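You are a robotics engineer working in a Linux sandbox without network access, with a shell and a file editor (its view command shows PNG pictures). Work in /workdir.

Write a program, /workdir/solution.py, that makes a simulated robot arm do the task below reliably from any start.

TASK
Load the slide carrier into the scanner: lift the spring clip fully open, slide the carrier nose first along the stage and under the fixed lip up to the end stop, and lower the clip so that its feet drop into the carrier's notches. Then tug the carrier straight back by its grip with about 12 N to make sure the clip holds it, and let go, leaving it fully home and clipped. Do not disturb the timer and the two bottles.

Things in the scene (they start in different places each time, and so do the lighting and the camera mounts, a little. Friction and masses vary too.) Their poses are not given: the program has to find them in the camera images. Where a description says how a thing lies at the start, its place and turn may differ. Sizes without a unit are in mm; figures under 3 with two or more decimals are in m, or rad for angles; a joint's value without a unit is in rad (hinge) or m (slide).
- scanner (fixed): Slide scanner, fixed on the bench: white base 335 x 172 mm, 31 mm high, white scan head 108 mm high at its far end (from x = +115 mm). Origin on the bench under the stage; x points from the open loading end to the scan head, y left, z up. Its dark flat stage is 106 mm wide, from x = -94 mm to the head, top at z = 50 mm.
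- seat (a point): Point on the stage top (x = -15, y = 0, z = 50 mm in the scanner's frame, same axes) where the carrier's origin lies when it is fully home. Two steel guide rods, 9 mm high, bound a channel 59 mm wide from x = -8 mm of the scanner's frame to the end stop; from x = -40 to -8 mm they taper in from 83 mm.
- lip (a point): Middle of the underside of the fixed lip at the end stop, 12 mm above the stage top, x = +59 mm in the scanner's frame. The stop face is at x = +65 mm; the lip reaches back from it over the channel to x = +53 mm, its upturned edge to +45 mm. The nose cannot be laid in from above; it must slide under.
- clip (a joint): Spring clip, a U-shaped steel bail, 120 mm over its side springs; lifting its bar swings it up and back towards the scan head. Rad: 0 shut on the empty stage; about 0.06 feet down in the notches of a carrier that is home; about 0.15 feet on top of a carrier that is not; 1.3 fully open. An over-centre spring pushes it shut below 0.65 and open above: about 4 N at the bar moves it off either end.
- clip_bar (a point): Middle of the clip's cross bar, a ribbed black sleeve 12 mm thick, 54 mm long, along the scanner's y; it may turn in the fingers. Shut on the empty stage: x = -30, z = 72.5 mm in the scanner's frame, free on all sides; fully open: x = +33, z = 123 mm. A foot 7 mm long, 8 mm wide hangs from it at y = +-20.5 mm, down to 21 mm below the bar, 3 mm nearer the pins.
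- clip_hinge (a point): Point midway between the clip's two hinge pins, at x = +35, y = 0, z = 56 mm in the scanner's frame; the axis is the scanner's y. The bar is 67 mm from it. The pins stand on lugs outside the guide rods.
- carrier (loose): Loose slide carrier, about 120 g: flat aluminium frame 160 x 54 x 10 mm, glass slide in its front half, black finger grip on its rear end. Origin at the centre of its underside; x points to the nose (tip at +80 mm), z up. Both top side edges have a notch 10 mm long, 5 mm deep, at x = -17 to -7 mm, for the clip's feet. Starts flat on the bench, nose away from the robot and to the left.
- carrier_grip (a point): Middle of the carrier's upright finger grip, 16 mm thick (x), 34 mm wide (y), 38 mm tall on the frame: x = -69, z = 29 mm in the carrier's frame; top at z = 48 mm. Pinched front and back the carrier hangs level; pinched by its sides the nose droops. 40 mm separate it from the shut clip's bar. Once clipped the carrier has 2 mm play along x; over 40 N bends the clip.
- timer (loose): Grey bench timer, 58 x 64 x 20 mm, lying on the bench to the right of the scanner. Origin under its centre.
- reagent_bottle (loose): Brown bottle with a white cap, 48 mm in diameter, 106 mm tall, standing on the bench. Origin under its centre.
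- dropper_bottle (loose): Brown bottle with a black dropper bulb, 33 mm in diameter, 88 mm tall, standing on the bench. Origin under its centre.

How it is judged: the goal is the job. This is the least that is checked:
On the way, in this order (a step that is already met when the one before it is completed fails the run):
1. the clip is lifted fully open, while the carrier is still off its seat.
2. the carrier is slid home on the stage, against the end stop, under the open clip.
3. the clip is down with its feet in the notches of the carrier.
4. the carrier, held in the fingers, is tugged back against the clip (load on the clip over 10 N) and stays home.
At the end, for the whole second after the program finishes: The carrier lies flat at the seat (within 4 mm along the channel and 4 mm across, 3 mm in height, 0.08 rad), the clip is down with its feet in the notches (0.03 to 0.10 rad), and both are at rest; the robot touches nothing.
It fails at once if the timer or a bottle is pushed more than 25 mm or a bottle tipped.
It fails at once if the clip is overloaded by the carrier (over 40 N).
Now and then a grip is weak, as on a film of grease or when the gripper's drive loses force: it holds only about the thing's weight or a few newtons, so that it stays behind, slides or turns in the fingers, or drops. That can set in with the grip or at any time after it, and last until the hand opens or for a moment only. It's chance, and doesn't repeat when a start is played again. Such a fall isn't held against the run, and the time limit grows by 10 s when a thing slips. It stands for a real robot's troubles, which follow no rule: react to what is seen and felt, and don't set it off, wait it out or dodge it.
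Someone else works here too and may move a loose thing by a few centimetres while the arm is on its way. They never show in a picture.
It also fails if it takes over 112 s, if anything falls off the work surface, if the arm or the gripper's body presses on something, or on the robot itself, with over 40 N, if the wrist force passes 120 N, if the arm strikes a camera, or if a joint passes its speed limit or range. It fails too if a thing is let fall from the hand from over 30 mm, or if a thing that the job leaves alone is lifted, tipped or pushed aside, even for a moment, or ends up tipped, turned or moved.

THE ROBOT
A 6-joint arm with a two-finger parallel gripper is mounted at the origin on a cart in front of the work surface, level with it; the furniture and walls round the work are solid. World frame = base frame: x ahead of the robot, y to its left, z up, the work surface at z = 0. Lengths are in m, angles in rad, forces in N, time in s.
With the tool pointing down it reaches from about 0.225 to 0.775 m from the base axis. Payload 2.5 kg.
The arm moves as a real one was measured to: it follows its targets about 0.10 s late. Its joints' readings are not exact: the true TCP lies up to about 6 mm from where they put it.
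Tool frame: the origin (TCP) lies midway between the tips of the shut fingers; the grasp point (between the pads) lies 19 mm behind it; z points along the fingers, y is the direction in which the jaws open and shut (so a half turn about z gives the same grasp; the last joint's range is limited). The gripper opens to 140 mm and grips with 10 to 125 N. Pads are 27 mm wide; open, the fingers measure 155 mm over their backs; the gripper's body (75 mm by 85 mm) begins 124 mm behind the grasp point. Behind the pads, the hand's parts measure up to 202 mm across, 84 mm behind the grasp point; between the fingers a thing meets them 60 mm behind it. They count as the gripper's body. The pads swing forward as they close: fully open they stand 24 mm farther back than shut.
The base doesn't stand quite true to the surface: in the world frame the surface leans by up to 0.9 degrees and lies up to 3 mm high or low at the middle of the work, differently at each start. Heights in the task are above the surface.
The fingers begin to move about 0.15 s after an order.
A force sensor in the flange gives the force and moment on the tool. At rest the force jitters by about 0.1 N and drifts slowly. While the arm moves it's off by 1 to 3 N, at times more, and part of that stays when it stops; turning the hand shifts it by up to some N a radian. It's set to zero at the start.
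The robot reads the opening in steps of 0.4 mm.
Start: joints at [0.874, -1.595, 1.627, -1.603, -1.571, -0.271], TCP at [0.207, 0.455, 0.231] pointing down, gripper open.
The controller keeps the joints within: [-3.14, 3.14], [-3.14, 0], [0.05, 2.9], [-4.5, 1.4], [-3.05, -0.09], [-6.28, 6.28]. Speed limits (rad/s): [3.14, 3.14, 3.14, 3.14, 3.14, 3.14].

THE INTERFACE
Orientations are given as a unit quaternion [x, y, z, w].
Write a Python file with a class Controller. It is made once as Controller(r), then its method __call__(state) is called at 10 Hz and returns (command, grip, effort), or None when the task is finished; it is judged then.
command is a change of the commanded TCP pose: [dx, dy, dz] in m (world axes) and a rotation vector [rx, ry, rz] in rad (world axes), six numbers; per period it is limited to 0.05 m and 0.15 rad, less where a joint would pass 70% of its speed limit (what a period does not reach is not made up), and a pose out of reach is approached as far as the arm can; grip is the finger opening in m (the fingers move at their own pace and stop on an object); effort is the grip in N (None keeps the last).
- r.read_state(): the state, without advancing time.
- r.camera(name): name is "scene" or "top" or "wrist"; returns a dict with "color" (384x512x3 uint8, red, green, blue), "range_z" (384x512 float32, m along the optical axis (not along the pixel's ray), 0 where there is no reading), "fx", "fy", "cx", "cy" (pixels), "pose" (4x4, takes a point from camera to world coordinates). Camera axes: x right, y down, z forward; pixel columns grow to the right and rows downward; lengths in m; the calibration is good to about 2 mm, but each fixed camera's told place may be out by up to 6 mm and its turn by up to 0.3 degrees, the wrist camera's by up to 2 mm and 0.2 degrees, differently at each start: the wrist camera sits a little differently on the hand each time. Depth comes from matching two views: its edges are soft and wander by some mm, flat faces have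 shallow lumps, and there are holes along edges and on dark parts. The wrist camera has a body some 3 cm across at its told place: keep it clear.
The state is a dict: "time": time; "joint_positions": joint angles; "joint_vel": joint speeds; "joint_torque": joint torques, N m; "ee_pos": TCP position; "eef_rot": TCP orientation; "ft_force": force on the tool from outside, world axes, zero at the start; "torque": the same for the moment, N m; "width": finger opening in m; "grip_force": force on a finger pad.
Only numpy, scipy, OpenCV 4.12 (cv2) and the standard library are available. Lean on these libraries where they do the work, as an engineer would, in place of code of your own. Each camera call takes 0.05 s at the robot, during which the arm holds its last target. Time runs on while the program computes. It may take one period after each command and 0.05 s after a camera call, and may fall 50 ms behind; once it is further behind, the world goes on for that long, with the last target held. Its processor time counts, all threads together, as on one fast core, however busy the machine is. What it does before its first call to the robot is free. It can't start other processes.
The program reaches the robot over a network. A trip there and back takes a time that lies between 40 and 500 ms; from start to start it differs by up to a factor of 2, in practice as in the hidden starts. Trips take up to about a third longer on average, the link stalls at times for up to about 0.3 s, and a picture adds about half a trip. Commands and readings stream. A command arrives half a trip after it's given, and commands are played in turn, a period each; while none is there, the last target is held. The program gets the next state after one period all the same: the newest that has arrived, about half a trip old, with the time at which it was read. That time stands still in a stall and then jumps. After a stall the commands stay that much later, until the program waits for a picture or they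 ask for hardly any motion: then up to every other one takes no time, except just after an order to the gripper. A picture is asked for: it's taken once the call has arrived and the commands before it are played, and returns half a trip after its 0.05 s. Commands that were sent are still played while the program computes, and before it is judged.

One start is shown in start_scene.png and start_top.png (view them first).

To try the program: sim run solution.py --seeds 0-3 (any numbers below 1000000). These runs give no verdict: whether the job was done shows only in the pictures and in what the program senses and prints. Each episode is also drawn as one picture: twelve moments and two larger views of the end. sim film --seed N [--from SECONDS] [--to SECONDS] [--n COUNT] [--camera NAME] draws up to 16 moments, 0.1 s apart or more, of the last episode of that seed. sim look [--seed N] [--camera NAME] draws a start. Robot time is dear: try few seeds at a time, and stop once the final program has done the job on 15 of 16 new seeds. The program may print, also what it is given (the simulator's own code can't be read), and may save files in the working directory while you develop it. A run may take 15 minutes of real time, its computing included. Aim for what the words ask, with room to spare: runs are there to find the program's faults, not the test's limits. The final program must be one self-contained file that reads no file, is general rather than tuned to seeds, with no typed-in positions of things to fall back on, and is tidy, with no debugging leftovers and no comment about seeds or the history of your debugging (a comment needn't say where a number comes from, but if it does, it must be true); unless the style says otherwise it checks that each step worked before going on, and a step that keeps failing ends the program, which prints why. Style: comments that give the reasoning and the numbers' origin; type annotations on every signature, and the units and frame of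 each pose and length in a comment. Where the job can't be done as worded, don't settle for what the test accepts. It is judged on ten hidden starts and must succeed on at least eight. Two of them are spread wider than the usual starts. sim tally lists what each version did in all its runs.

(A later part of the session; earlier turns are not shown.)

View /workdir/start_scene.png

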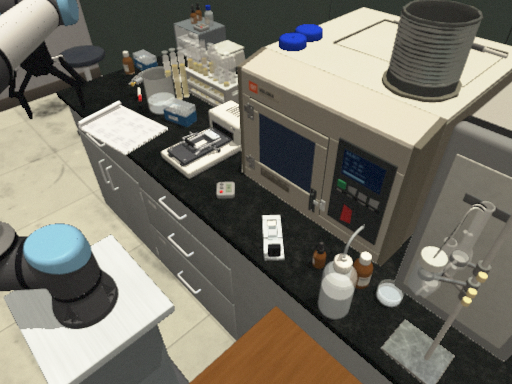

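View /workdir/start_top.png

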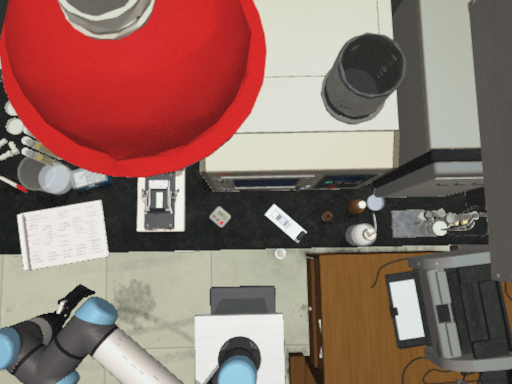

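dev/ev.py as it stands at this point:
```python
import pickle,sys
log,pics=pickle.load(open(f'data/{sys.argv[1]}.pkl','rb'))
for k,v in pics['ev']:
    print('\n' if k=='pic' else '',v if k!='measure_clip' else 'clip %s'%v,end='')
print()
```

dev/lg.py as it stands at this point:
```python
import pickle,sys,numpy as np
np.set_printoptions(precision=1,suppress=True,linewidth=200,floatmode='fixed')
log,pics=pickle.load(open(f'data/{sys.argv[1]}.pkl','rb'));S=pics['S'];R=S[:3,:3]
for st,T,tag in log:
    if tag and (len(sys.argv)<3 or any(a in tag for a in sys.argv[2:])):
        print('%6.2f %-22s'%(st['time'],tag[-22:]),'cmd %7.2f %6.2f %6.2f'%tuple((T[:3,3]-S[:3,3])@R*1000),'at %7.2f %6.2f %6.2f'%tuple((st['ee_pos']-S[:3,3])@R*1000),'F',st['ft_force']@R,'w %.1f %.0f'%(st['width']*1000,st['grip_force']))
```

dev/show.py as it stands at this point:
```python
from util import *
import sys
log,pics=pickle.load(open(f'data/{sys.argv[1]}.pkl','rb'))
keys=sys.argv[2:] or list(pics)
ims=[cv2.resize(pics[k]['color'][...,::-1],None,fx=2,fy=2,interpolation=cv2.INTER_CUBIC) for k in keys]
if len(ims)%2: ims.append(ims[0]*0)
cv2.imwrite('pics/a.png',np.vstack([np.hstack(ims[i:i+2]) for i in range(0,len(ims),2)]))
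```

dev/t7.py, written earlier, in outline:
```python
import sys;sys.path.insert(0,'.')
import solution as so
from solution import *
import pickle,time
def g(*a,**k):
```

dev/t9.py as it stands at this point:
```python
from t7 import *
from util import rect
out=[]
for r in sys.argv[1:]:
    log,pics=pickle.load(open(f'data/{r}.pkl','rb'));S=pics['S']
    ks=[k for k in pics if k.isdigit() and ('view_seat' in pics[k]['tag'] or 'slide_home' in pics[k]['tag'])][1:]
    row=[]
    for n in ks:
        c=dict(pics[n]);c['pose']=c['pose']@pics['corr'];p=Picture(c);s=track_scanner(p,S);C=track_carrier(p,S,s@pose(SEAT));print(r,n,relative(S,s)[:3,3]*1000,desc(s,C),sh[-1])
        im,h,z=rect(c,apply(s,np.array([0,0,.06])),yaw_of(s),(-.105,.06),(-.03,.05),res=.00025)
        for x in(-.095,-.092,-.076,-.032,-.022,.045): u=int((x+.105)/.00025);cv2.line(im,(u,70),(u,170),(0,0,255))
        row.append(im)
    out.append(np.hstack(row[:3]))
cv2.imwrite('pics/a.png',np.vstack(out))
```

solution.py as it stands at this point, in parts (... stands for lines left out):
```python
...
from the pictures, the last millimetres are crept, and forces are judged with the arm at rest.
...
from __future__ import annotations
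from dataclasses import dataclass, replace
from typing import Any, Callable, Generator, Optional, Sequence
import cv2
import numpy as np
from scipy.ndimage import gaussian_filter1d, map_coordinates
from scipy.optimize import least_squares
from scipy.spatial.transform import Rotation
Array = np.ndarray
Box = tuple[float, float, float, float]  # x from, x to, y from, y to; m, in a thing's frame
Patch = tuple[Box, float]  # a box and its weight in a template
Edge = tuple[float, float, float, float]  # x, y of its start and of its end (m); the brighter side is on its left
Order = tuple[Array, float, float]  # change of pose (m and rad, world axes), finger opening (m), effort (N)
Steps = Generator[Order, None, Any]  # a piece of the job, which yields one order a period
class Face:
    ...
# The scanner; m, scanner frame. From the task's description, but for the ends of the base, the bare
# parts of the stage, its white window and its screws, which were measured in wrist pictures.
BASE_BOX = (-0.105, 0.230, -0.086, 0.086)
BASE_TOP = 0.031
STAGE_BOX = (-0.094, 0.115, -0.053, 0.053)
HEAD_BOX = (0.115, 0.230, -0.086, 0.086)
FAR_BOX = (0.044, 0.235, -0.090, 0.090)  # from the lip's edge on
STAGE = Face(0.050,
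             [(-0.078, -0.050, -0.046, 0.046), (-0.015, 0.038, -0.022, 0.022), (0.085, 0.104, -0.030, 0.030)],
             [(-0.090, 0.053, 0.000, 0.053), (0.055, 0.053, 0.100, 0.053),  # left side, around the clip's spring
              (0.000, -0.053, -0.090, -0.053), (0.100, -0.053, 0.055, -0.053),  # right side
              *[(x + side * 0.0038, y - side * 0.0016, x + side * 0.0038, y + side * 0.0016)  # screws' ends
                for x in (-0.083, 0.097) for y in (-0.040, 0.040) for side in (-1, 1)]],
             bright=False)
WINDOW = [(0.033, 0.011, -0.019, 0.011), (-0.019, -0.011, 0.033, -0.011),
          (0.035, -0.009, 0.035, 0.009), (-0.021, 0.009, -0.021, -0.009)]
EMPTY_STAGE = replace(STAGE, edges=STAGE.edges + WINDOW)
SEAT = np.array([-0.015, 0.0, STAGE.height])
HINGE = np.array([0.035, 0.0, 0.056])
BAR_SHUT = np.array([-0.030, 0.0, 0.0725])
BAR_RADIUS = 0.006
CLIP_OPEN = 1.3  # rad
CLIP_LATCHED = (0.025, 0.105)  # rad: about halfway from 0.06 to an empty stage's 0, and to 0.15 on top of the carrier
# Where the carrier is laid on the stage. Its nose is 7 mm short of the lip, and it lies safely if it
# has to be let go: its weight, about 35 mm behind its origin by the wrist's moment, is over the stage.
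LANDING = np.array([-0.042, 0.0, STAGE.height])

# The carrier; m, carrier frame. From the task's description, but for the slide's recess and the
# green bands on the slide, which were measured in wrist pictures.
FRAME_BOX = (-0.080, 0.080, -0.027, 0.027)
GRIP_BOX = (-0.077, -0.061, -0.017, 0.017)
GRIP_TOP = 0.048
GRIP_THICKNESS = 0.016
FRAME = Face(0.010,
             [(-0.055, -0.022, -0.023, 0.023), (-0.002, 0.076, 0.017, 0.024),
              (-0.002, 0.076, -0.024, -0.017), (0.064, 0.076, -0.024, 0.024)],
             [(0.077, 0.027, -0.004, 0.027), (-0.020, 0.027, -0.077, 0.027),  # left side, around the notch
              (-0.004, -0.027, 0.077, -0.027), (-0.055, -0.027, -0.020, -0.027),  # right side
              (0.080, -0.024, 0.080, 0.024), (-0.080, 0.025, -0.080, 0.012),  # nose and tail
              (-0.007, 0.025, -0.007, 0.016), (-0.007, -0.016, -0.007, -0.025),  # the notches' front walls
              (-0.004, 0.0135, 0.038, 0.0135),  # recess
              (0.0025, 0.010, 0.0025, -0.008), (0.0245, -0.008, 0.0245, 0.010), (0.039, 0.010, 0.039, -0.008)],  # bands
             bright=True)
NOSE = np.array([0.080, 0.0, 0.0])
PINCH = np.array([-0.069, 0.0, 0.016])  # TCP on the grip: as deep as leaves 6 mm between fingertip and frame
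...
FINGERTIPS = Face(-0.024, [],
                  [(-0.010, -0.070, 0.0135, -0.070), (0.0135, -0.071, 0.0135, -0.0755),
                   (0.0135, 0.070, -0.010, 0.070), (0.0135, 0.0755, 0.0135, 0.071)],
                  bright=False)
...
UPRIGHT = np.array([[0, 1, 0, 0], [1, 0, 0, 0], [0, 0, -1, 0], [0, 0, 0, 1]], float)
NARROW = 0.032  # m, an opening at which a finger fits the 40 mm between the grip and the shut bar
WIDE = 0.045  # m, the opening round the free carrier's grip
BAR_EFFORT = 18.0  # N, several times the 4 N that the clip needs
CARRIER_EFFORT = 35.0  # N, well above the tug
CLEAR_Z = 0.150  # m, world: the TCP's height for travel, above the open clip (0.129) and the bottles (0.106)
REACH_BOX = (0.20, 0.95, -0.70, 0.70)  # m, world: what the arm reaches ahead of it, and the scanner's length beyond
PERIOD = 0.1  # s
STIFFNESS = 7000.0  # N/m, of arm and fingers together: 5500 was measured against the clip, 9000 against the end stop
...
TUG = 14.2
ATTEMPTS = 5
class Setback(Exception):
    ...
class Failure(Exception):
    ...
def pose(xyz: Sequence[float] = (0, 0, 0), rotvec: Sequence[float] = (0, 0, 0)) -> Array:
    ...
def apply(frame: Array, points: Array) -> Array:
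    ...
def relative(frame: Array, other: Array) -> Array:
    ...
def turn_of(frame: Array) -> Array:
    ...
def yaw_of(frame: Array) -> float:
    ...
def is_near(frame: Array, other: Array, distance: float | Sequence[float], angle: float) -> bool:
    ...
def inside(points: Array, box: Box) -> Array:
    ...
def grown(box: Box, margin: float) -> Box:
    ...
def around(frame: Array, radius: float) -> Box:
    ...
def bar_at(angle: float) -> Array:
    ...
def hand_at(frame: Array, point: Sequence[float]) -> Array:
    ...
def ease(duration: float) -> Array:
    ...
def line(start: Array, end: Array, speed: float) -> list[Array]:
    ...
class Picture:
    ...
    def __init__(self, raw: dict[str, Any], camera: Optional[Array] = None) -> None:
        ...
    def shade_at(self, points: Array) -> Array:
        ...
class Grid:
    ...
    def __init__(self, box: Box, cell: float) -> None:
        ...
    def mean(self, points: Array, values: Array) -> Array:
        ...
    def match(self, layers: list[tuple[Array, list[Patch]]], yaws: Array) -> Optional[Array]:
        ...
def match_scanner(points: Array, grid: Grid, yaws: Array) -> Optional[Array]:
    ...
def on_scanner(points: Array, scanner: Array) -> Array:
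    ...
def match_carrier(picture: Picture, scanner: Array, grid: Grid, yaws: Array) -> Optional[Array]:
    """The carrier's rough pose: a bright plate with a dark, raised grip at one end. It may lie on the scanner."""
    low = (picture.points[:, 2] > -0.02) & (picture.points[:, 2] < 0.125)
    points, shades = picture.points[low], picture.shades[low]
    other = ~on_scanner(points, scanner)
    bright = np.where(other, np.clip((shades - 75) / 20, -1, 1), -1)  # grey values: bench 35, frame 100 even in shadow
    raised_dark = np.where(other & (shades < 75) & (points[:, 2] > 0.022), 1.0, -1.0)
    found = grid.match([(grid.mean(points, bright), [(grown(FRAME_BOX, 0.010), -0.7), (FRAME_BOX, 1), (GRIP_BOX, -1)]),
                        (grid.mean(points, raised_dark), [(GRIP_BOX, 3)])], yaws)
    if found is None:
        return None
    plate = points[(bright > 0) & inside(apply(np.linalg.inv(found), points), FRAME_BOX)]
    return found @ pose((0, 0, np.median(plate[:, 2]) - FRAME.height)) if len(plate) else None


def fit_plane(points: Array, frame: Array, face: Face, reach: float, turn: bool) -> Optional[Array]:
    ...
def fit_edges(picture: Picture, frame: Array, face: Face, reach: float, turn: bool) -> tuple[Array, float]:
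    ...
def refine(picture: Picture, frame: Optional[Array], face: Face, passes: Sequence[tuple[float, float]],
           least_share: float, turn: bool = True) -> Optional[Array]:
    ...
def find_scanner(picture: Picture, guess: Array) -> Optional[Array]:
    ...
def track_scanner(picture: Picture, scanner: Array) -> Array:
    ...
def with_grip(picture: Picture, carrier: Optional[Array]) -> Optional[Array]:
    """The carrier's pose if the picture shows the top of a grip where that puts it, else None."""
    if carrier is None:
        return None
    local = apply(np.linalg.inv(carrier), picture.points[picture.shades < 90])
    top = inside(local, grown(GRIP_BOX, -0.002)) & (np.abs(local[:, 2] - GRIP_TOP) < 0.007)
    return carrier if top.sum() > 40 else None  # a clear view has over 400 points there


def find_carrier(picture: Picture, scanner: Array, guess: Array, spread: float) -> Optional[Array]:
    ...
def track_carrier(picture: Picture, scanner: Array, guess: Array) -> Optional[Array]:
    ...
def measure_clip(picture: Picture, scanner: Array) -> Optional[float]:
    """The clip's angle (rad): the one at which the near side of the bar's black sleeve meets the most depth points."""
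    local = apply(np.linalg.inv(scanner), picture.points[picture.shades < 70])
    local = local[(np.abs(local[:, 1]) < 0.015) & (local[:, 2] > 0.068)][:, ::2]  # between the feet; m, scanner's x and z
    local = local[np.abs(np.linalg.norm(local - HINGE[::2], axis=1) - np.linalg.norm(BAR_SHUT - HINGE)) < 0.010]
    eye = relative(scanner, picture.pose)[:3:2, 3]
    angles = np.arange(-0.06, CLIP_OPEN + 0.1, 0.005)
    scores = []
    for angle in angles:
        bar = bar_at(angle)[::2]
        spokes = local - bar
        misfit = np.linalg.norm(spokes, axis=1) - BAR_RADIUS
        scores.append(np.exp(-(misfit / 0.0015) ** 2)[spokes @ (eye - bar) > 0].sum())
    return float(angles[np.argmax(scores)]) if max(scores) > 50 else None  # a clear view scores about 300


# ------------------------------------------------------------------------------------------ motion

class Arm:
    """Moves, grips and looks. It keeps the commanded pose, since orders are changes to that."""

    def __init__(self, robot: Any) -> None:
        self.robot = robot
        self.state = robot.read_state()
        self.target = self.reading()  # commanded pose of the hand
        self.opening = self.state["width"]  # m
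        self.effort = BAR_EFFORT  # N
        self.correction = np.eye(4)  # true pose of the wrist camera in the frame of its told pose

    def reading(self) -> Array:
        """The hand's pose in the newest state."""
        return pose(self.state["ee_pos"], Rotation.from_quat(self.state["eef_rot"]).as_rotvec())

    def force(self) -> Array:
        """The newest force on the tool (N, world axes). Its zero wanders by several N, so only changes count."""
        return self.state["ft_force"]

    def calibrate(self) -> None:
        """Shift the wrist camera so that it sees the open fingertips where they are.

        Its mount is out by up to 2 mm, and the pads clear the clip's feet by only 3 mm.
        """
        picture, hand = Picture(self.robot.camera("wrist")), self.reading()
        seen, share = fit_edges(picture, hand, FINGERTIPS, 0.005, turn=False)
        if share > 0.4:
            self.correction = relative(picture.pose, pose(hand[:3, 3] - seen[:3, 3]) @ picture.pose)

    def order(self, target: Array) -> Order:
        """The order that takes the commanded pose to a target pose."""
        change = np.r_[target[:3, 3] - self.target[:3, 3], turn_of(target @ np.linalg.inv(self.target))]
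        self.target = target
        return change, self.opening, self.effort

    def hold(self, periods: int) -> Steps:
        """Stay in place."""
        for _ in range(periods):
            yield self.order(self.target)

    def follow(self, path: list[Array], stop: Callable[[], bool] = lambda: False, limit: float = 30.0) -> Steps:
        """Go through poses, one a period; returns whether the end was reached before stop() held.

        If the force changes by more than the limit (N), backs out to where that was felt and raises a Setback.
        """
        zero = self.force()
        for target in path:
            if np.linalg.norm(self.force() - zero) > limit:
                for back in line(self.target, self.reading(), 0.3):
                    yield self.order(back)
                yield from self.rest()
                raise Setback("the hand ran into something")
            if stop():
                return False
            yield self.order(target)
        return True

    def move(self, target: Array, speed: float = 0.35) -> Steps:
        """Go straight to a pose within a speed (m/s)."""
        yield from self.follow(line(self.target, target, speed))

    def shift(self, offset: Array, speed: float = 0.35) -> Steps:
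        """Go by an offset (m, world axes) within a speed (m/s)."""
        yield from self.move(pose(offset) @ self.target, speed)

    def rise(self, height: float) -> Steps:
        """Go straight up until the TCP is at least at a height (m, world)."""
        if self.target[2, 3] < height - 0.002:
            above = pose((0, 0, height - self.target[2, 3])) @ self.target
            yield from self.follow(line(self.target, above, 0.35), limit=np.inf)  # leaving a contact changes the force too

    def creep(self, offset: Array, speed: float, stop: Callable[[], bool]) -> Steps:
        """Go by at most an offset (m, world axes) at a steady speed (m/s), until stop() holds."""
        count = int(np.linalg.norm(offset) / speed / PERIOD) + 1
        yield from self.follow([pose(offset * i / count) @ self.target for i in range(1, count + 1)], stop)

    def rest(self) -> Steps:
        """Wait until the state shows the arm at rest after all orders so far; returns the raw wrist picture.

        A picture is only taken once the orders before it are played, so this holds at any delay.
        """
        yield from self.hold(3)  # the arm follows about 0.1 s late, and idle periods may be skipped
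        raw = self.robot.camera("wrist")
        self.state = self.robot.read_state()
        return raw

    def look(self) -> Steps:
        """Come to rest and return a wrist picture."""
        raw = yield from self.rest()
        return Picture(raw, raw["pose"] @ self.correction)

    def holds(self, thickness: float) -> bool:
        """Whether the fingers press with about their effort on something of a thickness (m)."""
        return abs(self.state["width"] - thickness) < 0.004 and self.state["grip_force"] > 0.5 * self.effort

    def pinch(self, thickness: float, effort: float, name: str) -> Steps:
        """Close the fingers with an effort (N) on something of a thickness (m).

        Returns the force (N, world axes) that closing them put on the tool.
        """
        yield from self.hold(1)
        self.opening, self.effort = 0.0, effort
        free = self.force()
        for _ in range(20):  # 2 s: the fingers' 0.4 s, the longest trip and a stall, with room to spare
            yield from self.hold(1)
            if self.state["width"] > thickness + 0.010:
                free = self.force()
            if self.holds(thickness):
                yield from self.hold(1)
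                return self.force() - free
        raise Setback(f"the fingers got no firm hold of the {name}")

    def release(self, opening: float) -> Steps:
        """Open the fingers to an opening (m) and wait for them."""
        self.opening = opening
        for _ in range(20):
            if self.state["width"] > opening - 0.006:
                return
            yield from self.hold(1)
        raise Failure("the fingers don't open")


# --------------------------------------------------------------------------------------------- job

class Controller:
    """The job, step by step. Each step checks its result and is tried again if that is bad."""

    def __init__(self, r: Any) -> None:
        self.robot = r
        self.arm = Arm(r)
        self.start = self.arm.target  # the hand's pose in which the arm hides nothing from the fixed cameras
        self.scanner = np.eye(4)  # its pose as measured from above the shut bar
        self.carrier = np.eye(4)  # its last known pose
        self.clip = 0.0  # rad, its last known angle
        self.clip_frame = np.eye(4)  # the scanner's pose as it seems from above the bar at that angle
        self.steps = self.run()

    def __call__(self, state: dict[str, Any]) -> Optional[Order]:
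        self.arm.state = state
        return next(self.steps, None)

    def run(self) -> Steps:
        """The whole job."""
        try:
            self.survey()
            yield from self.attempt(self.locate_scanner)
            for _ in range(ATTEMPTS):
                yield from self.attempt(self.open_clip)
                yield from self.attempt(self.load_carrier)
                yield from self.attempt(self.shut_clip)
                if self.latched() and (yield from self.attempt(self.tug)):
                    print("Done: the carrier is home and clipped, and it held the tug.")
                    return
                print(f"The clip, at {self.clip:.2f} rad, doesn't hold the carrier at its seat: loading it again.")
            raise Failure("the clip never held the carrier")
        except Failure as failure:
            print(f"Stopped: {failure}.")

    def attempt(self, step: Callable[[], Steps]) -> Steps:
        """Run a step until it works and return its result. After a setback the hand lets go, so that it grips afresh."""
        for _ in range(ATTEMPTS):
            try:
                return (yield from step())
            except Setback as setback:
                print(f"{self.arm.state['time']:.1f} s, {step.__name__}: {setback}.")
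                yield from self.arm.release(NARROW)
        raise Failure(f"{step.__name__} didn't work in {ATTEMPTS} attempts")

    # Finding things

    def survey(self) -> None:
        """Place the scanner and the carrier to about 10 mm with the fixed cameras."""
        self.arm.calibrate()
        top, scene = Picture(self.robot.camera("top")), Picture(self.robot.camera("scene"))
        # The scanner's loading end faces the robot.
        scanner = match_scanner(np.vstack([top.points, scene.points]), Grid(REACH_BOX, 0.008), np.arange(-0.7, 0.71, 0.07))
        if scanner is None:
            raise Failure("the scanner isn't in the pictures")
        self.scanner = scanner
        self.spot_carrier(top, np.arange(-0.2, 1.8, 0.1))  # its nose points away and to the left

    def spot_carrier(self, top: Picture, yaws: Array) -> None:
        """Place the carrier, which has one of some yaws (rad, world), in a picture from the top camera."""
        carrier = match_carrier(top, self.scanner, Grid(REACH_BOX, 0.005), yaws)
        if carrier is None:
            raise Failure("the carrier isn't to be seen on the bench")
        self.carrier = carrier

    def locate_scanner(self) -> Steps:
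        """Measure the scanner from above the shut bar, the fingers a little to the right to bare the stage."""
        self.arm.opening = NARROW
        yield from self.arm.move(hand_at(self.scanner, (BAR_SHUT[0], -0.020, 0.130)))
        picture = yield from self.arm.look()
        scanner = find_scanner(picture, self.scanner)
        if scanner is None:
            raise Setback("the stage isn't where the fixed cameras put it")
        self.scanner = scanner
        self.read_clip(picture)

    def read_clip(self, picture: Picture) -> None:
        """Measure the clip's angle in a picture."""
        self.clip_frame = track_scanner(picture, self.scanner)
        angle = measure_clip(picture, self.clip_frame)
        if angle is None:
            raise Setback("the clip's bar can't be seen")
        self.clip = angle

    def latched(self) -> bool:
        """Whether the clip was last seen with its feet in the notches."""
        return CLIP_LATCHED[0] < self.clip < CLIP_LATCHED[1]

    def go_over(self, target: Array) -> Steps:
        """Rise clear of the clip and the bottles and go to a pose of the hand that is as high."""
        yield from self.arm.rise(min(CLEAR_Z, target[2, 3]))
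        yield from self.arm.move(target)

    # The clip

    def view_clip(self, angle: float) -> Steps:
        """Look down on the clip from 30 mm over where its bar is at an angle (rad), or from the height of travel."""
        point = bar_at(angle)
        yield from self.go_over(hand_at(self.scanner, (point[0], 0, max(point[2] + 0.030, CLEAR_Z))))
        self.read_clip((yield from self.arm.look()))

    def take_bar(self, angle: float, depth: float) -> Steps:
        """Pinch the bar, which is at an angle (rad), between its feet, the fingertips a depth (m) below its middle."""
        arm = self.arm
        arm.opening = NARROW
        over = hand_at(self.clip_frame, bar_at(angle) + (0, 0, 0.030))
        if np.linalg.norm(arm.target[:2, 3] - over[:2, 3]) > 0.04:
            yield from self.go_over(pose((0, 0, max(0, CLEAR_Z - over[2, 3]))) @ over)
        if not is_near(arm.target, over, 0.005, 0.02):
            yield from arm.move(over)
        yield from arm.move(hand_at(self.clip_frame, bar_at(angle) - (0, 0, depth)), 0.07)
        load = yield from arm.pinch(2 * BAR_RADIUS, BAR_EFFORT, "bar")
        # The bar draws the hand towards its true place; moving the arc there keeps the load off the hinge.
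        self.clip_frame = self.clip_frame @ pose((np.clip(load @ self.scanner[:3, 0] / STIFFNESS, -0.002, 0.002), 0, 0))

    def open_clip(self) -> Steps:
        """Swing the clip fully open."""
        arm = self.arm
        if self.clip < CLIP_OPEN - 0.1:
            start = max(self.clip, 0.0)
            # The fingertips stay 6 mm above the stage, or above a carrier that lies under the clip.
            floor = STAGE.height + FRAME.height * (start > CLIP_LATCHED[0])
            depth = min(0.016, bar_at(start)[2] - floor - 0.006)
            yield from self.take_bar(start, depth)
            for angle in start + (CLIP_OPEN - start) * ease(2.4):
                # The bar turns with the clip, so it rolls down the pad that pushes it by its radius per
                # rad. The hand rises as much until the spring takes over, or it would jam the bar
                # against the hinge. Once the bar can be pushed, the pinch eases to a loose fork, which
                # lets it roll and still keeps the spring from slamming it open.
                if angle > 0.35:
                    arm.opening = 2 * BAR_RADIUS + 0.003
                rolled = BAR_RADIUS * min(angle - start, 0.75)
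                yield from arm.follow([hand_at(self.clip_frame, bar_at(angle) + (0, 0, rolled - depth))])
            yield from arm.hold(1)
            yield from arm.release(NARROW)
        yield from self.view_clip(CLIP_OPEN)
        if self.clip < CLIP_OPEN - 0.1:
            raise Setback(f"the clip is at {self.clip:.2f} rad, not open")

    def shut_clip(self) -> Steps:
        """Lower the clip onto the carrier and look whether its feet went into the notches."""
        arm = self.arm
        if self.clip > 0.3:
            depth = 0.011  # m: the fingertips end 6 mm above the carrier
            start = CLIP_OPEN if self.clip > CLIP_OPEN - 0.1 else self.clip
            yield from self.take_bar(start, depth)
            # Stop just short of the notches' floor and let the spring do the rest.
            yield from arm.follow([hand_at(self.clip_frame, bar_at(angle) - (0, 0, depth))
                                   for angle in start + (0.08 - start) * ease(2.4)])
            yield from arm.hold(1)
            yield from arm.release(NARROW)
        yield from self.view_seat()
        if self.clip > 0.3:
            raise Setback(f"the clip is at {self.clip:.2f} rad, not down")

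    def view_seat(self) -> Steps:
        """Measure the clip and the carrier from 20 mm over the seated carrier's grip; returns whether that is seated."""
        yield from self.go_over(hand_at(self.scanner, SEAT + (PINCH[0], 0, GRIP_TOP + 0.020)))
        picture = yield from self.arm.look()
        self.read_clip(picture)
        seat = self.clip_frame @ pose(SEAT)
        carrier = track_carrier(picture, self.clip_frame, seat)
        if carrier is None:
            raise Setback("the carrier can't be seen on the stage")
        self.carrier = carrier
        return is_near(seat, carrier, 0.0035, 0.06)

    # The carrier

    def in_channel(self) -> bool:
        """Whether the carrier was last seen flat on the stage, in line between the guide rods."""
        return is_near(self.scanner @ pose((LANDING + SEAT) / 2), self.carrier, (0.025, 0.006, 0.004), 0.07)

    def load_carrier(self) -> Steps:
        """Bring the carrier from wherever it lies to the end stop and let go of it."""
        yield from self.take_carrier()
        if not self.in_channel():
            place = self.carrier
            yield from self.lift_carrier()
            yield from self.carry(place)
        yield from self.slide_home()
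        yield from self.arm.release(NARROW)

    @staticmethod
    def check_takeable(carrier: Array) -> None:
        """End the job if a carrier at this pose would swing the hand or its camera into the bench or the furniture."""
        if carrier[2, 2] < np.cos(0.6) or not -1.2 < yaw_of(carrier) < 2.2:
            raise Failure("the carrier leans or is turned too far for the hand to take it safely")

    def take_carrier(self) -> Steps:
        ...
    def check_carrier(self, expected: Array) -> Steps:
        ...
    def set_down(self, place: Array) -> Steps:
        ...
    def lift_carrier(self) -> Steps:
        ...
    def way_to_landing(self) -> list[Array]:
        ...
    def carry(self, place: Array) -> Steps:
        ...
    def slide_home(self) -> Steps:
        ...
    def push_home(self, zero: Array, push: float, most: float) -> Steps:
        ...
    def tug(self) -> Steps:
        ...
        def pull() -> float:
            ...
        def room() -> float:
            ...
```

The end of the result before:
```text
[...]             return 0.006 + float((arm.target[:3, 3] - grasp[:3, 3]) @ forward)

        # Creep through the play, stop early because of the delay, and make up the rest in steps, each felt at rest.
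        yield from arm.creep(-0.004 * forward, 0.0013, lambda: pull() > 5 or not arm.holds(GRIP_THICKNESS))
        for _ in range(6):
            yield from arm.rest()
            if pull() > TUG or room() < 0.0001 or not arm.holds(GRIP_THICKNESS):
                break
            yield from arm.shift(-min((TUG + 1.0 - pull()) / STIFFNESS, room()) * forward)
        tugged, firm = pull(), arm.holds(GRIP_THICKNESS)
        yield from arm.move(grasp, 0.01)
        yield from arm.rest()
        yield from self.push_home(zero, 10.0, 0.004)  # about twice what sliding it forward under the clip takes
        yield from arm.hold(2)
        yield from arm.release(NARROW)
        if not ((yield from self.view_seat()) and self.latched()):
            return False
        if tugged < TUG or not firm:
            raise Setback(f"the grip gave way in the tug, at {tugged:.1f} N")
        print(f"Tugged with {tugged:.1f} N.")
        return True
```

```bash
cd /workdir; python3 - <<'E'
s=open('solution.py').read()
def rep(a,b):
    global s
    assert s.count(a)==1,a
    s=s.replace(a,b)
rep('''            # Stop just short of the notches' floor and let the spring do the rest.
            yield from arm.follow([hand_at(self.clip_frame, bar_at(angle) - (0, 0, depth))
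                                   for angle in start + (0.08 - start) * ease(2.4)])
''','''            # Swing it down to just above 0.15 rad, where the feet would land on a carrier that isn't home.
            # From there creep, feeling for that, to just short of the notches' floor; the spring does the rest.
            yield from arm.follow([hand_at(self.clip_frame, bar_at(angle) - (0, 0, depth))
                                   for angle in start + (0.17 - start) * ease(2.4)])
            yield from arm.rest()
            zero = arm.force()
            last_bit = self.scanner[:3, :3] @ (bar_at(0.08) - bar_at(0.17))  # m, world axes
            yield from arm.creep(last_bit, 0.002, lambda: (arm.force() - zero)[2] > 6)
''')
rep('''    def view_clip(self, angle: float) -> Steps:
        """Look down on the clip from 30 mm over where its bar is at an angle (rad), or from the height of travel."""
        point = bar_at(angle)
        yield from self.go_over(hand_at(self.scanner, (point[0], 0, max(point[2] + 0.030, CLEAR_Z))))
''','''    def view_clip(self) -> Steps:
        """Measure the clip from 30 mm over the place of its open bar."""
        yield from self.go_over(hand_at(self.scanner, bar_at(CLIP_OPEN) + (0, 0, 0.030)))
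''')
rep("self.view_clip(CLIP_OPEN)","self.view_clip()")
rep('''        arm.opening = NARROW
        over = hand_at''','''        arm.opening = NARROW
        self.clip = np.nan
        over = hand_at''')
rep('''        """Swing the clip fully open."""
        arm = self.arm
''','''        """Swing the clip fully open."""
        arm = self.arm
        if np.isnan(self.clip):
            yield from self.view_clip()
''')
rep('''went into the notches."""
        arm = self.arm
''','''went into the notches."""
        arm = self.arm
        if np.isnan(self.clip):
            yield from self.view_clip()
''')
rep("# rad, its last known angle","# rad, its angle as last seen; NaN once the hand has been at it")
rep("as it seems from above the bar at that angle","as it seemed in that picture")
rep("# a clear view has over 400 points there","# a clear view has several hundred points there")
rep("# a clear view scores about 300","# a clear view scores a few hundred")
rep("bench 35, frame 100 even in shadow","bench about 35, shaded frame about 90")
rep("its weight, about 35 mm behind its origin by the wrist's moment, is","its weight, roughly 35 mm behind its origin by the wrist's moment, is")
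rep('''    def check_takeable(carrier''','''    def check_takeable(carrier''')
rep('''        if carrier[2, 2] < np.cos(0.6) or not''','''        # Rad, world. Beyond these headings the hand would have to turn its camera towards the back of the bench.
        if carrier[2, 2] < np.cos(0.6) or not''')
rep("# Rad, world. Beyond these headings the hand would have to turn its camera towards the back of the bench.","# Rad, world: a lean of 0.6, and 1.7 either way from the usual heading, are a judgement of what is safe.")
open('solution.py','w').write(s)
E
cat > dev/inj3.py <<'E'

_Logged=Controller
class Controller(_Logged):
    a=b=True
    def slide_home(s):
        if s.b: s.b=False; yield from s.set_down(s.carrier@pose((0,0,-.0015)))
        yield from super().slide_home()
        if s.a: s.a=False; yield from s.arm.shift(-.008*s.scanner[:3,0],.02)
E
cat solution.py dev/tail.py dev/inj3.py > dev/runi.py; sim run dev/runi.py --seeds 0
python3 - <<'E'
import sys,pickle;sys.path.insert(0,'/workdir')
import re
src=open('/workdir/solution.py').read().replace("    return float(angles[np.argmax","    print(round(max(scores)),end=' ')\n    return float(angles[np.argmax")
import types;m=types.ModuleType('m');sys.modules['m']=m;exec(src,m.__dict__)
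import glob
for f in sorted(glob.glob('/workdir/data/r*.pkl')):
    log,pics=pickle.load(open(f,'rb'))
    for k,c in pics.items():
        if k.isdigit() and re.search('view_|locate',c['tag']):
            p=m.Picture(c,c['pose']@pics['corr']);m.measure_clip(p,m.track_scanner(p,pics['S']))
    sh=[v for k,v in pics['ev'] if k=='fit_edges'];print(f[-12:],'first scanner share',sh[3])
E
```

```text
seed 0: ran (102.42 s, 2.73 s of it while the program computed)
  peaks (forces smoothed over 0.04 s; joint_speed as a share of its limit): {'wrist_N': 16.71, 'joint_speed': 0.46}
  printed:
    25.5 s, load_carrier: the carrier couldn't be carried safely and was set down.
    38.5 s, load_carrier: the carrier stopped short of its seat.
    The clip, at 0.13 rad, doesn't hold the carrier at its seat: loading it again.
    Tugged with 14.7 N.
    Done: the carrier is home and clipped, and it held the tug.
    log r546_320 yaw -0.15 corr [-1.1 -0.5 -0.1] lag 0.36
    end [-0.1  1.2  0.1] [ 0.003 -0.     0.003] clip [-0.01, 1.31, 0.13, 1.285, 0.05, 0.045]
    {'locate_scanner': 3, 'open_clip': 15, 'take_carrier': 7, 'lift_carrier': 4, 'carry': 7, 'slide_home': 17, 'release': 17, 'shut_clip': 13, 'tug': 17, '': 0}
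seed 0 drawn, picture: /workdir/pics/film_25_0.png
1 run
340 407 314 383 r498_249.pkl first scanner share 0.87
344 384 401 427 416 414 r528_246.pkl first scanner share 0.86
266 317 320 325 r531_310.pkl first scanner share 0.83
349 307 310 304 335 307 r546_320.pkl first scanner share 0.86
324 349 397 378 r547_313.pkl first scanner share 0.85
321 319 r548_313.pkl first scanner share 0.82
325 364 386 315 r565_305.pkl first scanner share 0.82
323 227 341 389 348 r581_312.pkl first scanner share 0.89
312 403 340 417 r582_250.pkl first scanner share 0.87
278 311 422 400 r593_281.pkl first scanner share 0.9
```

```bash
cd /workdir; python3 dev/ev.py r546_320 | sed -n 9,20p; python3 dev/lg.py r546_320 slide_home | awk '$1>30&&$1<39&&NR%3==0'; sed -i 's/\[1:\]$//; s/track_carrier(p,S,s@pose(SEAT))/track_carrier(p,S,s@pose(SEAT)) /' dev/t9.py; python3 dev/t9.py r546_320;  python3 dev/show.py r546_320 9 11 12 14
```

View /workdir/pics/a.png

```text
 (7, 20.0, 'load_carrier.lift_carrier.check_carrier.look.rest') 0.83 0.84 0.84
 (8, 24.4, 'load_carrier.carry.check_carrier.look.rest') 0.65 0.68 0.69 0.59 0.6
 (9, 27.7, 'load_carrier.take_carrier.look.rest') 0.72 0.75 0.77 0.78
 (10, 29.2, 'load_carrier.take_carrier.look.rest') 0.79 0.77 0.76
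 (11, 31.8, 'load_carrier.slide_home.slide_home.check_carrier.look.rest') 0.79 0.8 0.79 0.35 0.37
 (12, 38.5, 'load_carrier.slide_home.slide_home.check_carrier.look.rest') 0.67 0.68 0.65 0.67 0.67
 (13, 40.6, 'load_carrier.take_carrier.look.rest') 0.65 0.73 0.75 0.76
 (14, 42.1, 'load_carrier.take_carrier.look.rest') 0.67 0.69 0.7
 (15, 44.6, 'load_carrier.slide_home.slide_home.check_carrier.look.rest') 0.7 0.68 0.68 0.65 0.64
 (16, 46.9, 'load_carrier.slide_home.slide_home.check_carrier.look.rest') 0.65 0.67 0.68 0.64 0.64
 (17, 54.7, 'shut_clip.rest')
 (18, 59.0, 'shut_clip.view_seat.look.rest') 0.81 0.8 clip 0.1299999999999999 0.62 0.62 0.61
 31.18 heck_carrier.look.rest cmd -110.59   2.17  65.06 at -110.45   2.24  65.23 F [-2.3 -0.0  1.8] w 14.7 35
 31.45 e_home.slide_home.move cmd -110.59   2.23  65.50 at -110.46   2.24  65.21 F [-2.2 -0.2  1.9] w 14.7 35
 32.16 e_home.slide_home.move cmd -110.60   2.75  69.45 at -110.49   2.23  65.24 F [-2.2  0.0  0.7] w 14.7 35
 32.48 e_home.slide_home.move cmd -110.45   2.94  70.97 at -110.68   2.54  68.09 F [-2.5 -0.0 -0.9] w 14.7 35
 32.75 e_home.slide_home.move cmd -108.47   2.86  70.83 at -110.64   2.91  70.78 F [-2.3 -0.2 -0.8] w 14.7 35
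 33.08 e_home.slide_home.move cmd -104.74   2.72  70.57 at -109.30   2.87  70.80 F [-2.5 -0.0 -0.9] w 14.7 35
 33.38 e_home.slide_home.move cmd -100.01   2.53  70.24 at -106.02   2.73  70.57 F [-2.7  0.2 -0.8] w 14.7 35
 33.68 e_home.slide_home.move cmd  -95.04   2.34  69.89 at -101.40   2.55  70.24 F [-2.6 -0.1 -0.9] w 14.7 35
 33.96 e_home.slide_home.move cmd  -90.56   2.17  69.58 at  -96.95   2.35  69.85 F [-3.2 -0.4 -1.4] w 14.7 35
 34.27 e_home.slide_home.move cmd  -87.33   2.04  69.35 at  -93.73   2.38  68.95 F [-4.0  2.7 -1.3] w 14.7 35
 34.58 e_home.slide_home.move cmd  -86.08   1.99  69.27 at  -88.56   1.96  69.00 F [-3.3 -0.4 -3.1] w 14.7 35
 34.87 e_home.push_home.creep cmd  -85.64   1.99  69.27 at  -86.85   1.89  68.91 F [-3.2  0.2 -3.0] w 14.7 35
 35.13 e_home.push_home.creep cmd  -85.19   1.99  69.27 at  -86.15   1.89  68.90 F [-2.9  0.1 -3.3] w 14.7 35
 35.47 e_home.push_home.creep cmd  -84.75   1.99  69.27 at  -85.65   1.90  68.90 F [-3.4 -0.4 -3.2] w 14.7 35
 35.77 e_home.push_home.creep cmd  -84.31   1.99  69.27 at  -85.24   1.90  68.89 F [-3.2 -0.1 -3.3] w 14.7 35
 36.07 e_home.push_home.creep cmd  -83.86   1.99  69.27 at  -84.80   1.89  68.89 F [-3.1 -0.0 -3.0] w 14.7 35
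 36.38 e_home.push_home.creep cmd  -83.42   1.99  69.27 at  -84.36   1.89  68.89 F [-3.2 -0.2 -2.8] w 14.7 35
 36.67 e_home.push_home.creep cmd  -82.97   1.99  69.27 at  -83.93   1.90  68.89 F [-3.4 -0.0 -3.2] w 14.7 35
 36.98 e_home.push_home.creep cmd  -82.53   1.99  69.27 at  -83.47   1.89  68.89 F [-3.3  0.1 -2.9] w 14.7 35
 37.27 e_home.push_home.creep cmd  -82.08   1.99  69.27 at  -83.11   1.88  68.86 F [-4.1 -0.3 -2.6] w 14.7 35
 37.58 e_home.push_home.creep cmd  -81.64   1.99  69.27 at  -83.03   1.90  68.78 F [-7.3 -0.8 -1.5] w 14.7 35
 37.88 heck_carrier.look.rest cmd  -81.34   1.99  69.27 at  -82.94   1.92  68.70 F [-10.9  -1.3  -0.4] w 14.7 35
r546_320 11 [0.4 2.9 5.1] [-41.6  -0.2  43.7] [2.5 0.8 7.4] 0.8
r546_320 12 [ 1.6  1.7 -0.6] [-15.4   0.2  52.4] [-1.7  8.6  1.6] 0.65
r546_320 15 [ 1.0  1.7 -0.6] [-15.3   0.9  49.9] [2.6 1.1 4.3] 0.67
r546_320 16 [ 1.4  1.5 -0.6] [-15.2   0.3  49.9] [1.6 0.9 3.4] 0.69
r546_320 18 [ 0.7  1.6 -0.7] [-10.3   0.2  49.9] [5.1 0.4 3.2] 0.61
r546_320 22 [ 0.9  1.7 -0.8] [-14.1   0.2  49.8] [ 2.8  0.8 14.7] 0.53
r546_320 23 [ 1.2  1.6 -0.7] [-15.0  -0.1  49.9] [1.8 0.9 3.3] 0.65
r546_320 25 [ 0.7  1.6 -0.7] [-15.0   0.2  50.1] [0.7 0.5 3.1] 0.68
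r546_320 31 [ 0.8  1.4 -0.7] [-15.1   1.2  50.1] [ 2.8 -0.2  2.6] 0.73
```

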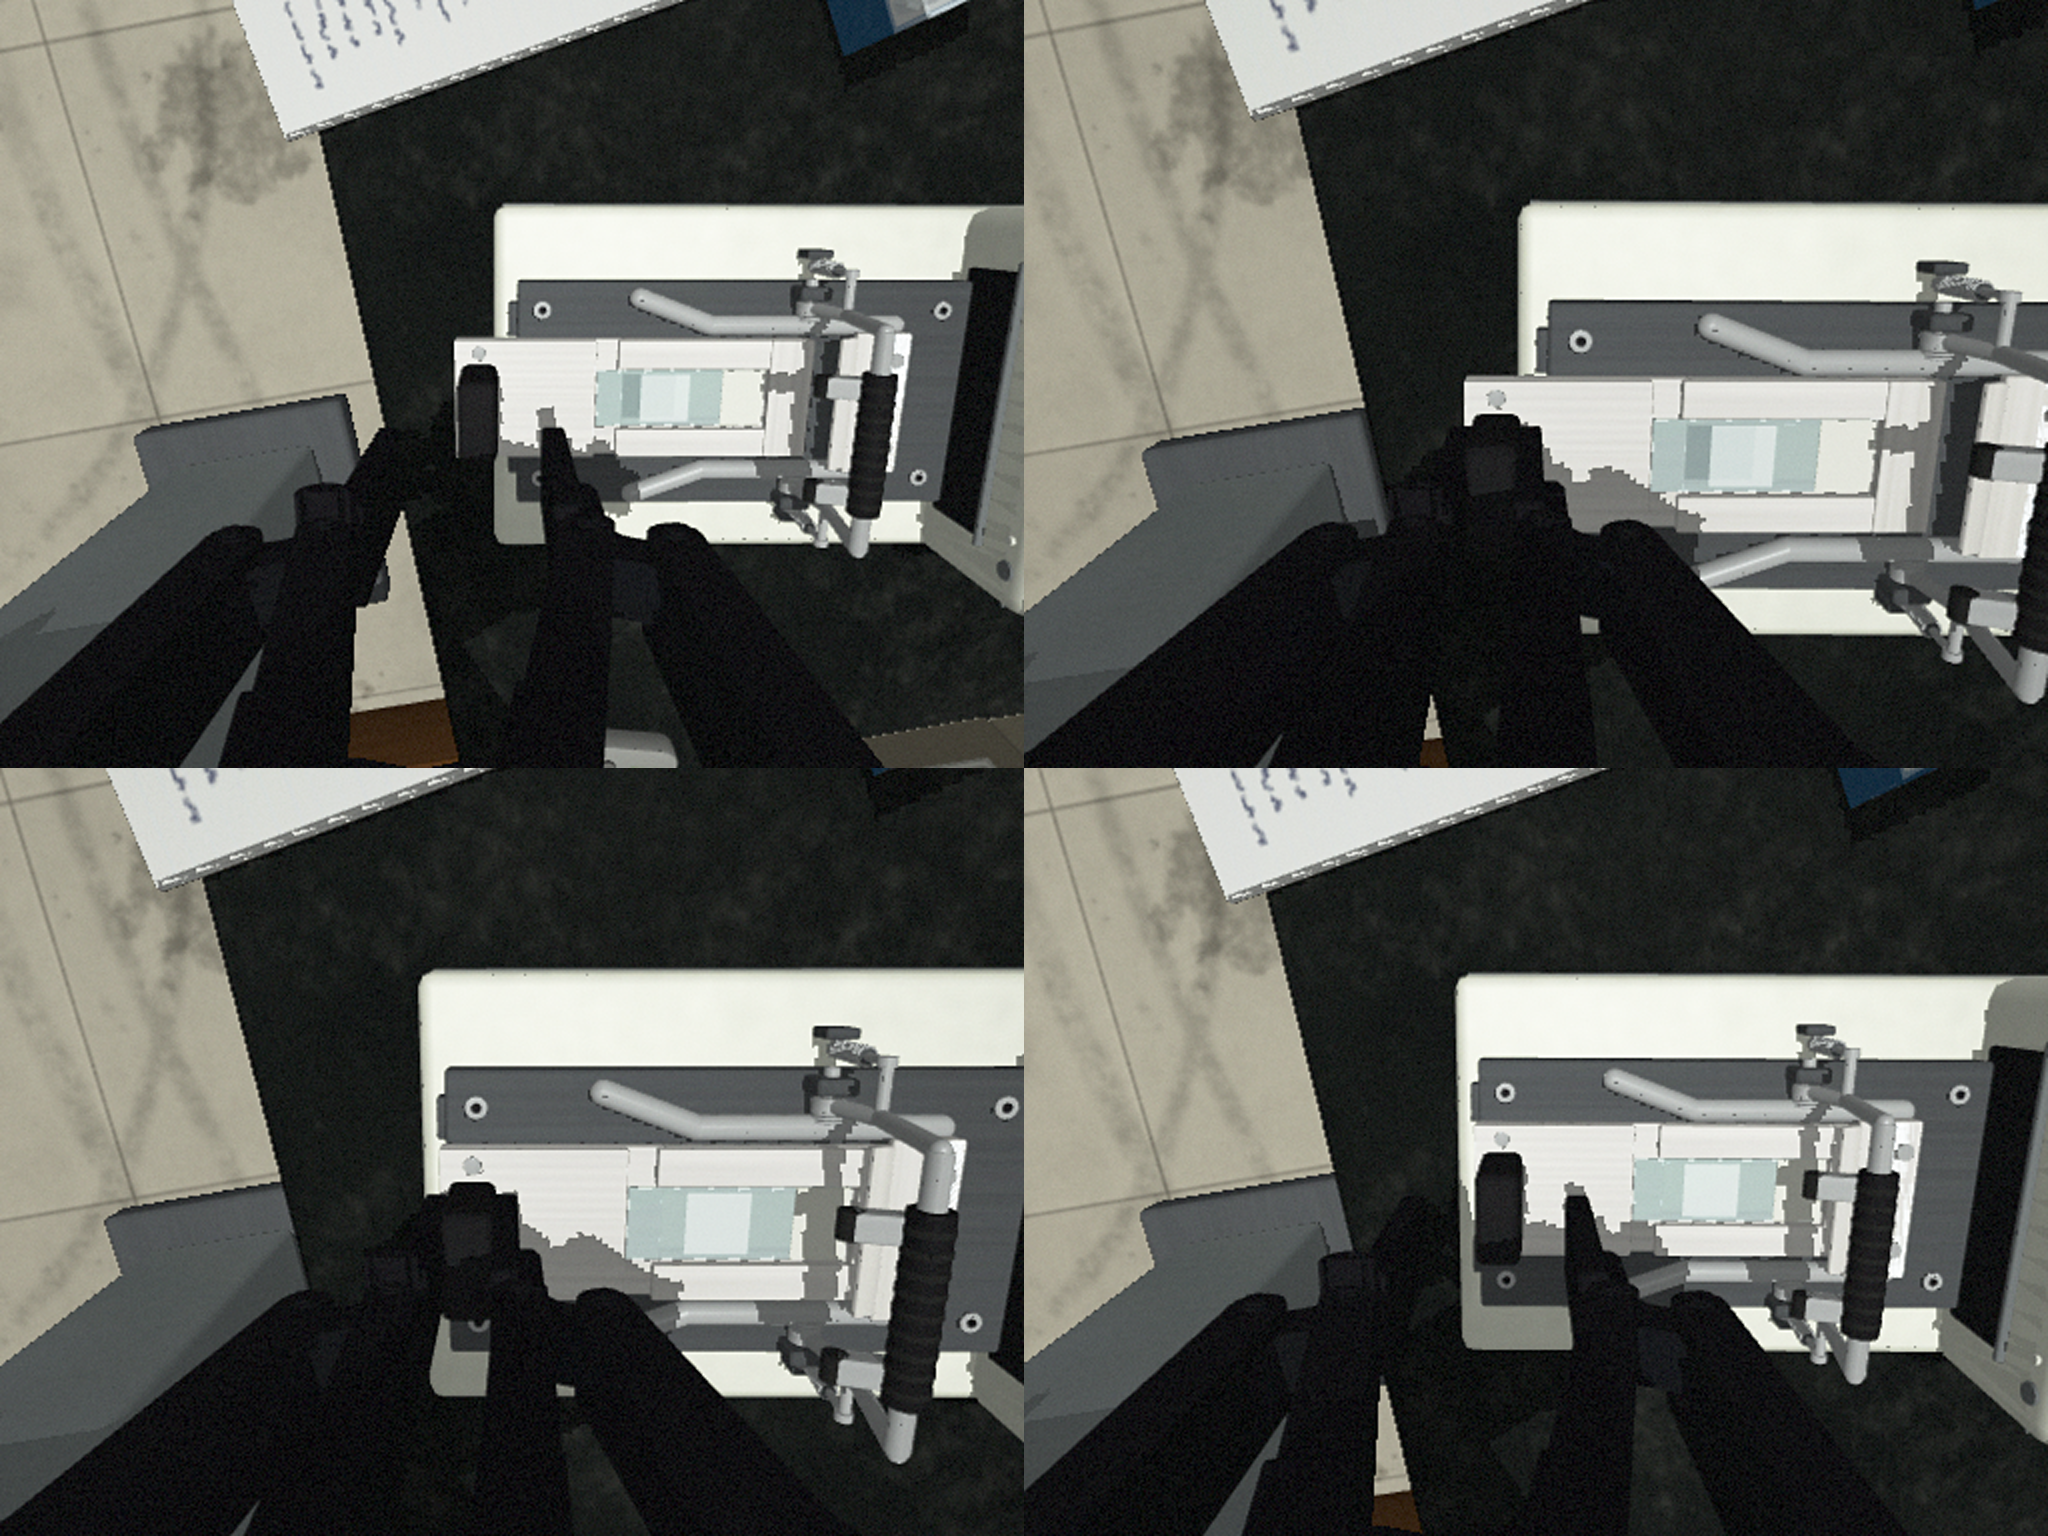

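```bash
cd /workdir; python3 - <<'E'
s=open('solution.py').read()
def rep(a,b):
    global s
    assert s.count(a)==1,a
    s=s.replace(a,b)
rep('''STAGE = Face(0.050,
             [(-0.078, -0.050, -0.046, 0.046), (-0.015, 0.038, -0.022, 0.022), (0.085, 0.104, -0.030, 0.030)],''','''STAGE = Face(0.050,  # only the parts that a carrier in the channel leaves in view
             [(-0.078, -0.050, 0.033, 0.049), (-0.078, -0.050, -0.049, -0.033), (0.085, 0.104, -0.030, 0.030)],''')
rep("EMPTY_STAGE = replace(STAGE, edges=","EMPTY_STAGE = replace(STAGE, bare=STAGE.bare + [(-0.078, -0.050, -0.033, 0.033), (-0.015, 0.038, -0.022, 0.022)],\n                      edges=")
rep("the carrier stopped short of its seat","the carrier isn't flat at its seat")
open('solution.py','w').write(s)
E
cat > dev/t10.py <<'E'
from t7 import *
import glob,re
for f in sorted(glob.glob('data/r*.pkl')):
    log,pics=pickle.load(open(f,'rb'));S=pics['S'];o=[]
    for k,c in pics.items():
        if k.isdigit() and re.search('view_|locate|carry.check|slide',c['tag']):
            p=Picture(c,c['pose']@pics['corr']);s=track_scanner(p,S);o.append('%s:%s%s'%(c['tag'].split('.')[-4 if 'check' in c['tag'] else -3][:6],relative(S,s)[:3,3]*1000,'!' if s is S else ''))
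    print(f[5:],' '.join(o))
E
python3 dev/t10.py
```

```text
r498_249.pkl locate:[ 0.2  0.1 -0.1] view_c:[ 0.4 -0.5  0.6] carry:[ 0.5  1.9 -0.8] slide_:[ 0.8  2.2 -0.7] slide_:[ 1.1  1.5 -0.4] view_s:[ 1.2  1.6 -0.6] view_s:[ 0.7  1.5 -0.5]
r528_246.pkl locate:[ 1.0  0.1 -0.1] view_c:[-0.2 -0.9  0.6] carry:[ 0.6  1.8 -0.6] slide_:[ 0.6  1.9 -0.6] slide_:[ 0.8  1.4 -0.2] view_s:[ 0.5  1.4 -0.4] view_c:[-0.2 -0.8  0.6] slide_:[ 0.6  1.7 -0.3] slide_:[ 0.7  1.5 -0.2] view_s:[ 0.3  1.4 -0.5] view_s:[ 0.4  1.4 -0.5]
r531_310.pkl locate:[ 1.3  0.1 -0.1] view_c:[ 0.9 -0.7  0.4] carry:[ 0.5  1.9 -0.6] slide_:[ 0.5  2.0 -0.5] slide_:[ 0.5  1.3 -0.1] view_s:[ 0.9  1.3 -0.4] view_s:[ 1.1  1.3 -0.4]
r546_320.pkl locate:[ 0.4  0.1 -0.1] view_c:[ 0.6 -0.5  0.8] carry:[ 0.9  2.0 -0.9] slide_:[ 0.9  2.1 -1.0] slide_:[ 1.7  1.7 -0.6] slide_:[ 1.0  1.7 -0.7] slide_:[ 1.4  1.5 -0.7] view_s:[ 0.7  1.6 -0.8] view_c:[ 0.6 -0.5  0.8] slide_:[ 0.8  1.7 -0.8] slide_:[ 1.2  1.6 -0.7] view_s:[ 0.7  1.6 -0.8] view_s:[ 0.8  1.4 -0.8]
r547_313.pkl locate:[ 0.2  0.2 -0.1] view_c:[ 0.4 -0.5  0.5] carry:[ 0.5  2.9 -1.0] slide_:[ 0.1  2.9 -1.1] slide_:[ 0.9  1.8 -0.6] view_s:[ 0.5  1.8 -0.6] view_s:[ 0.4  1.7 -0.6]
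r548_313.pkl locate:[-0.2  0.2 -0.1] view_c:[-0.2 -0.9  0.7] carry:[-0.0  2.5 -1.1] slide_:[-2.8  2.6 -0.9] slide_:[ 0.5  1.6 -0.5]
r565_305.pkl locate:[ 1.1  0.1 -0.1] view_c:[ 0.1 -0.6  0.4] carry:[ 0.6  1.6 -0.6] slide_:[ 0.5  1.7 -0.5] slide_:[ 0.9  1.3 -0.2] view_s:[ 0.7  1.2 -0.5] view_s:[ 0.7  1.1 -0.5]
r581_312.pkl locate:[-0.4  0.1 -0.0] view_c:[-0.4 -0.3  0.4] view_c:[-0.4 -0.1  0.4] carry:[ 0.6  2.2 -0.6] slide_:[ 0.7  2.4 -0.5] slide_:[ 0.7  1.9 -0.1] view_s:[ 0.6  1.8 -0.7] view_s:[ 0.4  1.8 -0.6]
r582_250.pkl locate:[-0.1  0.1 -0.1] view_c:[-0.1 -0.8  0.4] carry:[ 1.4  2.0 -0.5] slide_:[ 0.4  2.2 -0.4] slide_:[ 0.7  1.7 -0.2] view_s:[ 0.7  1.5 -0.5] view_s:[ 0.9  1.3 -0.5]
r593_281.pkl locate:[ 0.4  0.1 -0.1] view_c:[ 1.1 -0.5  0.4] carry:[ 0.5  2.0 -0.6] slide_:[ 0.4  2.1 -0.6] slide_:[ 0.7  1.4 -0.3] view_s:[ 0.5  1.6 -0.5] view_s:[ 1.2  1.6 -0.5]
```

```bash
cd /workdir; python3 -m pyflakes solution.py 2>/dev/null; awk 'length>125{print FILENAME":"NR": "length}' solution.py; sim run solution.py --seeds 100-107
```

```text
seed 100: ran (58.86 s, 1.74 s of it while the program computed)
  peaks (forces smoothed over 0.04 s; joint_speed as a share of its limit): {'wrist_N': 17.89, 'joint_speed': 0.46}
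  printed:
    Tugged with 14.6 N.
    Done: the carrier is home and clipped, and it held the tug.
seed 101: ran (57.76 s, 1.38 s of it while the program computed)
  peaks (forces smoothed over 0.04 s; joint_speed as a share of its limit): {'wrist_N': 18.67, 'joint_speed': 0.31}
  printed:
    Tugged with 14.8 N.
    Done: the carrier is home and clipped, and it held the tug.
seed 102: ran (59.85 s, 1.23 s of it while the program computed)
  peaks (forces smoothed over 0.04 s; joint_speed as a share of its limit): {'wrist_N': 18.66, 'joint_speed': 0.39}; upsets: ['carrier was moved 26 mm at 14.6 s']
  printed:
    Tugged with 14.9 N.
    Done: the carrier is home and clipped, and it held the tug.
seed 103: ran (58.63 s, 7.18 s of it while the program computed)
  peaks (forces smoothed over 0.04 s; joint_speed as a share of its limit): {'wrist_N': 17.43, 'joint_speed': 0.46}; upsets: ['carrier was moved 18 mm at 13.9 s']
  printed:
    18.9 s, load_carrier: the carrier wasn't where it was thought to be.
    27.9 s, load_carrier: the carrier wasn't where it was thought to be.
    37.1 s, load_carrier: the carrier wasn't where it was thought to be.
    46.2 s, load_carrier: the carrier wasn't where it was thought to be.
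    55.7 s, load_carrier: the carrier wasn't where it was thought to be.
    Stopped: load_carrier didn't work in 5 attempts.
seed 104: ran (54.92 s, 8.62 s of it while the program computed)
  peaks (forces smoothed over 0.04 s; joint_speed as a share of its limit): {'wrist_N': 13.13, 'joint_speed': 0.54}
  printed:
    18.7 s, load_carrier: the carrier wasn't where it was thought to be.
    27.1 s, load_carrier: the carrier wasn't where it was thought to be.
    35.2 s, load_carrier: the carrier wasn't where it was thought to be.
    43.4 s, load_carrier: the carrier wasn't where it was thought to be.
    52.0 s, load_carrier: the carrier wasn't where it was thought to be.
    Stopped: load_carrier didn't work in 5 attempts.
seed 105: ran (56.52 s, 1.96 s of it while the program computed)
  peaks (forces smoothed over 0.04 s; joint_speed as a share of its limit): {'wrist_N': 23.67, 'joint_speed': 0.48}; upsets: ['carrier was moved 29 mm at 14.2 s']
  printed:
    Tugged with 14.9 N.
    Done: the carrier is home and clipped, and it held the tug.
seed 106: ran (50.71 s, 1.76 s of it while the program computed)
  peaks (forces smoothed over 0.04 s; joint_speed as a share of its limit): {'wrist_N': 17.53, 'joint_speed': 0.5}
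  printed:
    44.4 s, shut_clip: the clip's bar can't be seen.
    46.6 s, shut_clip: the clip's bar can't be seen.
    47.5 s, shut_clip: the clip's bar can't be seen.
    48.4 s, shut_clip: the clip's bar can't be seen.
    49.3 s, shut_clip: the clip's bar can't be seen.
    Stopped: shut_clip didn't work in 5 attempts.
seed 107: ran (60.83 s, 2.07 s of it while the program computed)
  peaks (forces smoothed over 0.04 s; joint_speed as a share of its limit): {'wrist_N': 15.43, 'joint_speed': 0.45}
  printed:
    Tugged with 15.0 N.
    Done: the carrier is home and clipped, and it held the tug.
seed 100 drawn, picture: /workdir/pics/film_33_100.png
seed 101 drawn, picture: /workdir/pics/film_33_101.png
seed 102 drawn, picture: /workdir/pics/film_33_102.png
seed 103 drawn, picture: /workdir/pics/film_33_103.png
seed 104 drawn, picture: /workdir/pics/film_33_104.png
seed 105 drawn, picture: /workdir/pics/film_33_105.png
seed 106 drawn, picture: /workdir/pics/film_33_106.png
seed 107 drawn, picture: /workdir/pics/film_33_107.png
8 run
```

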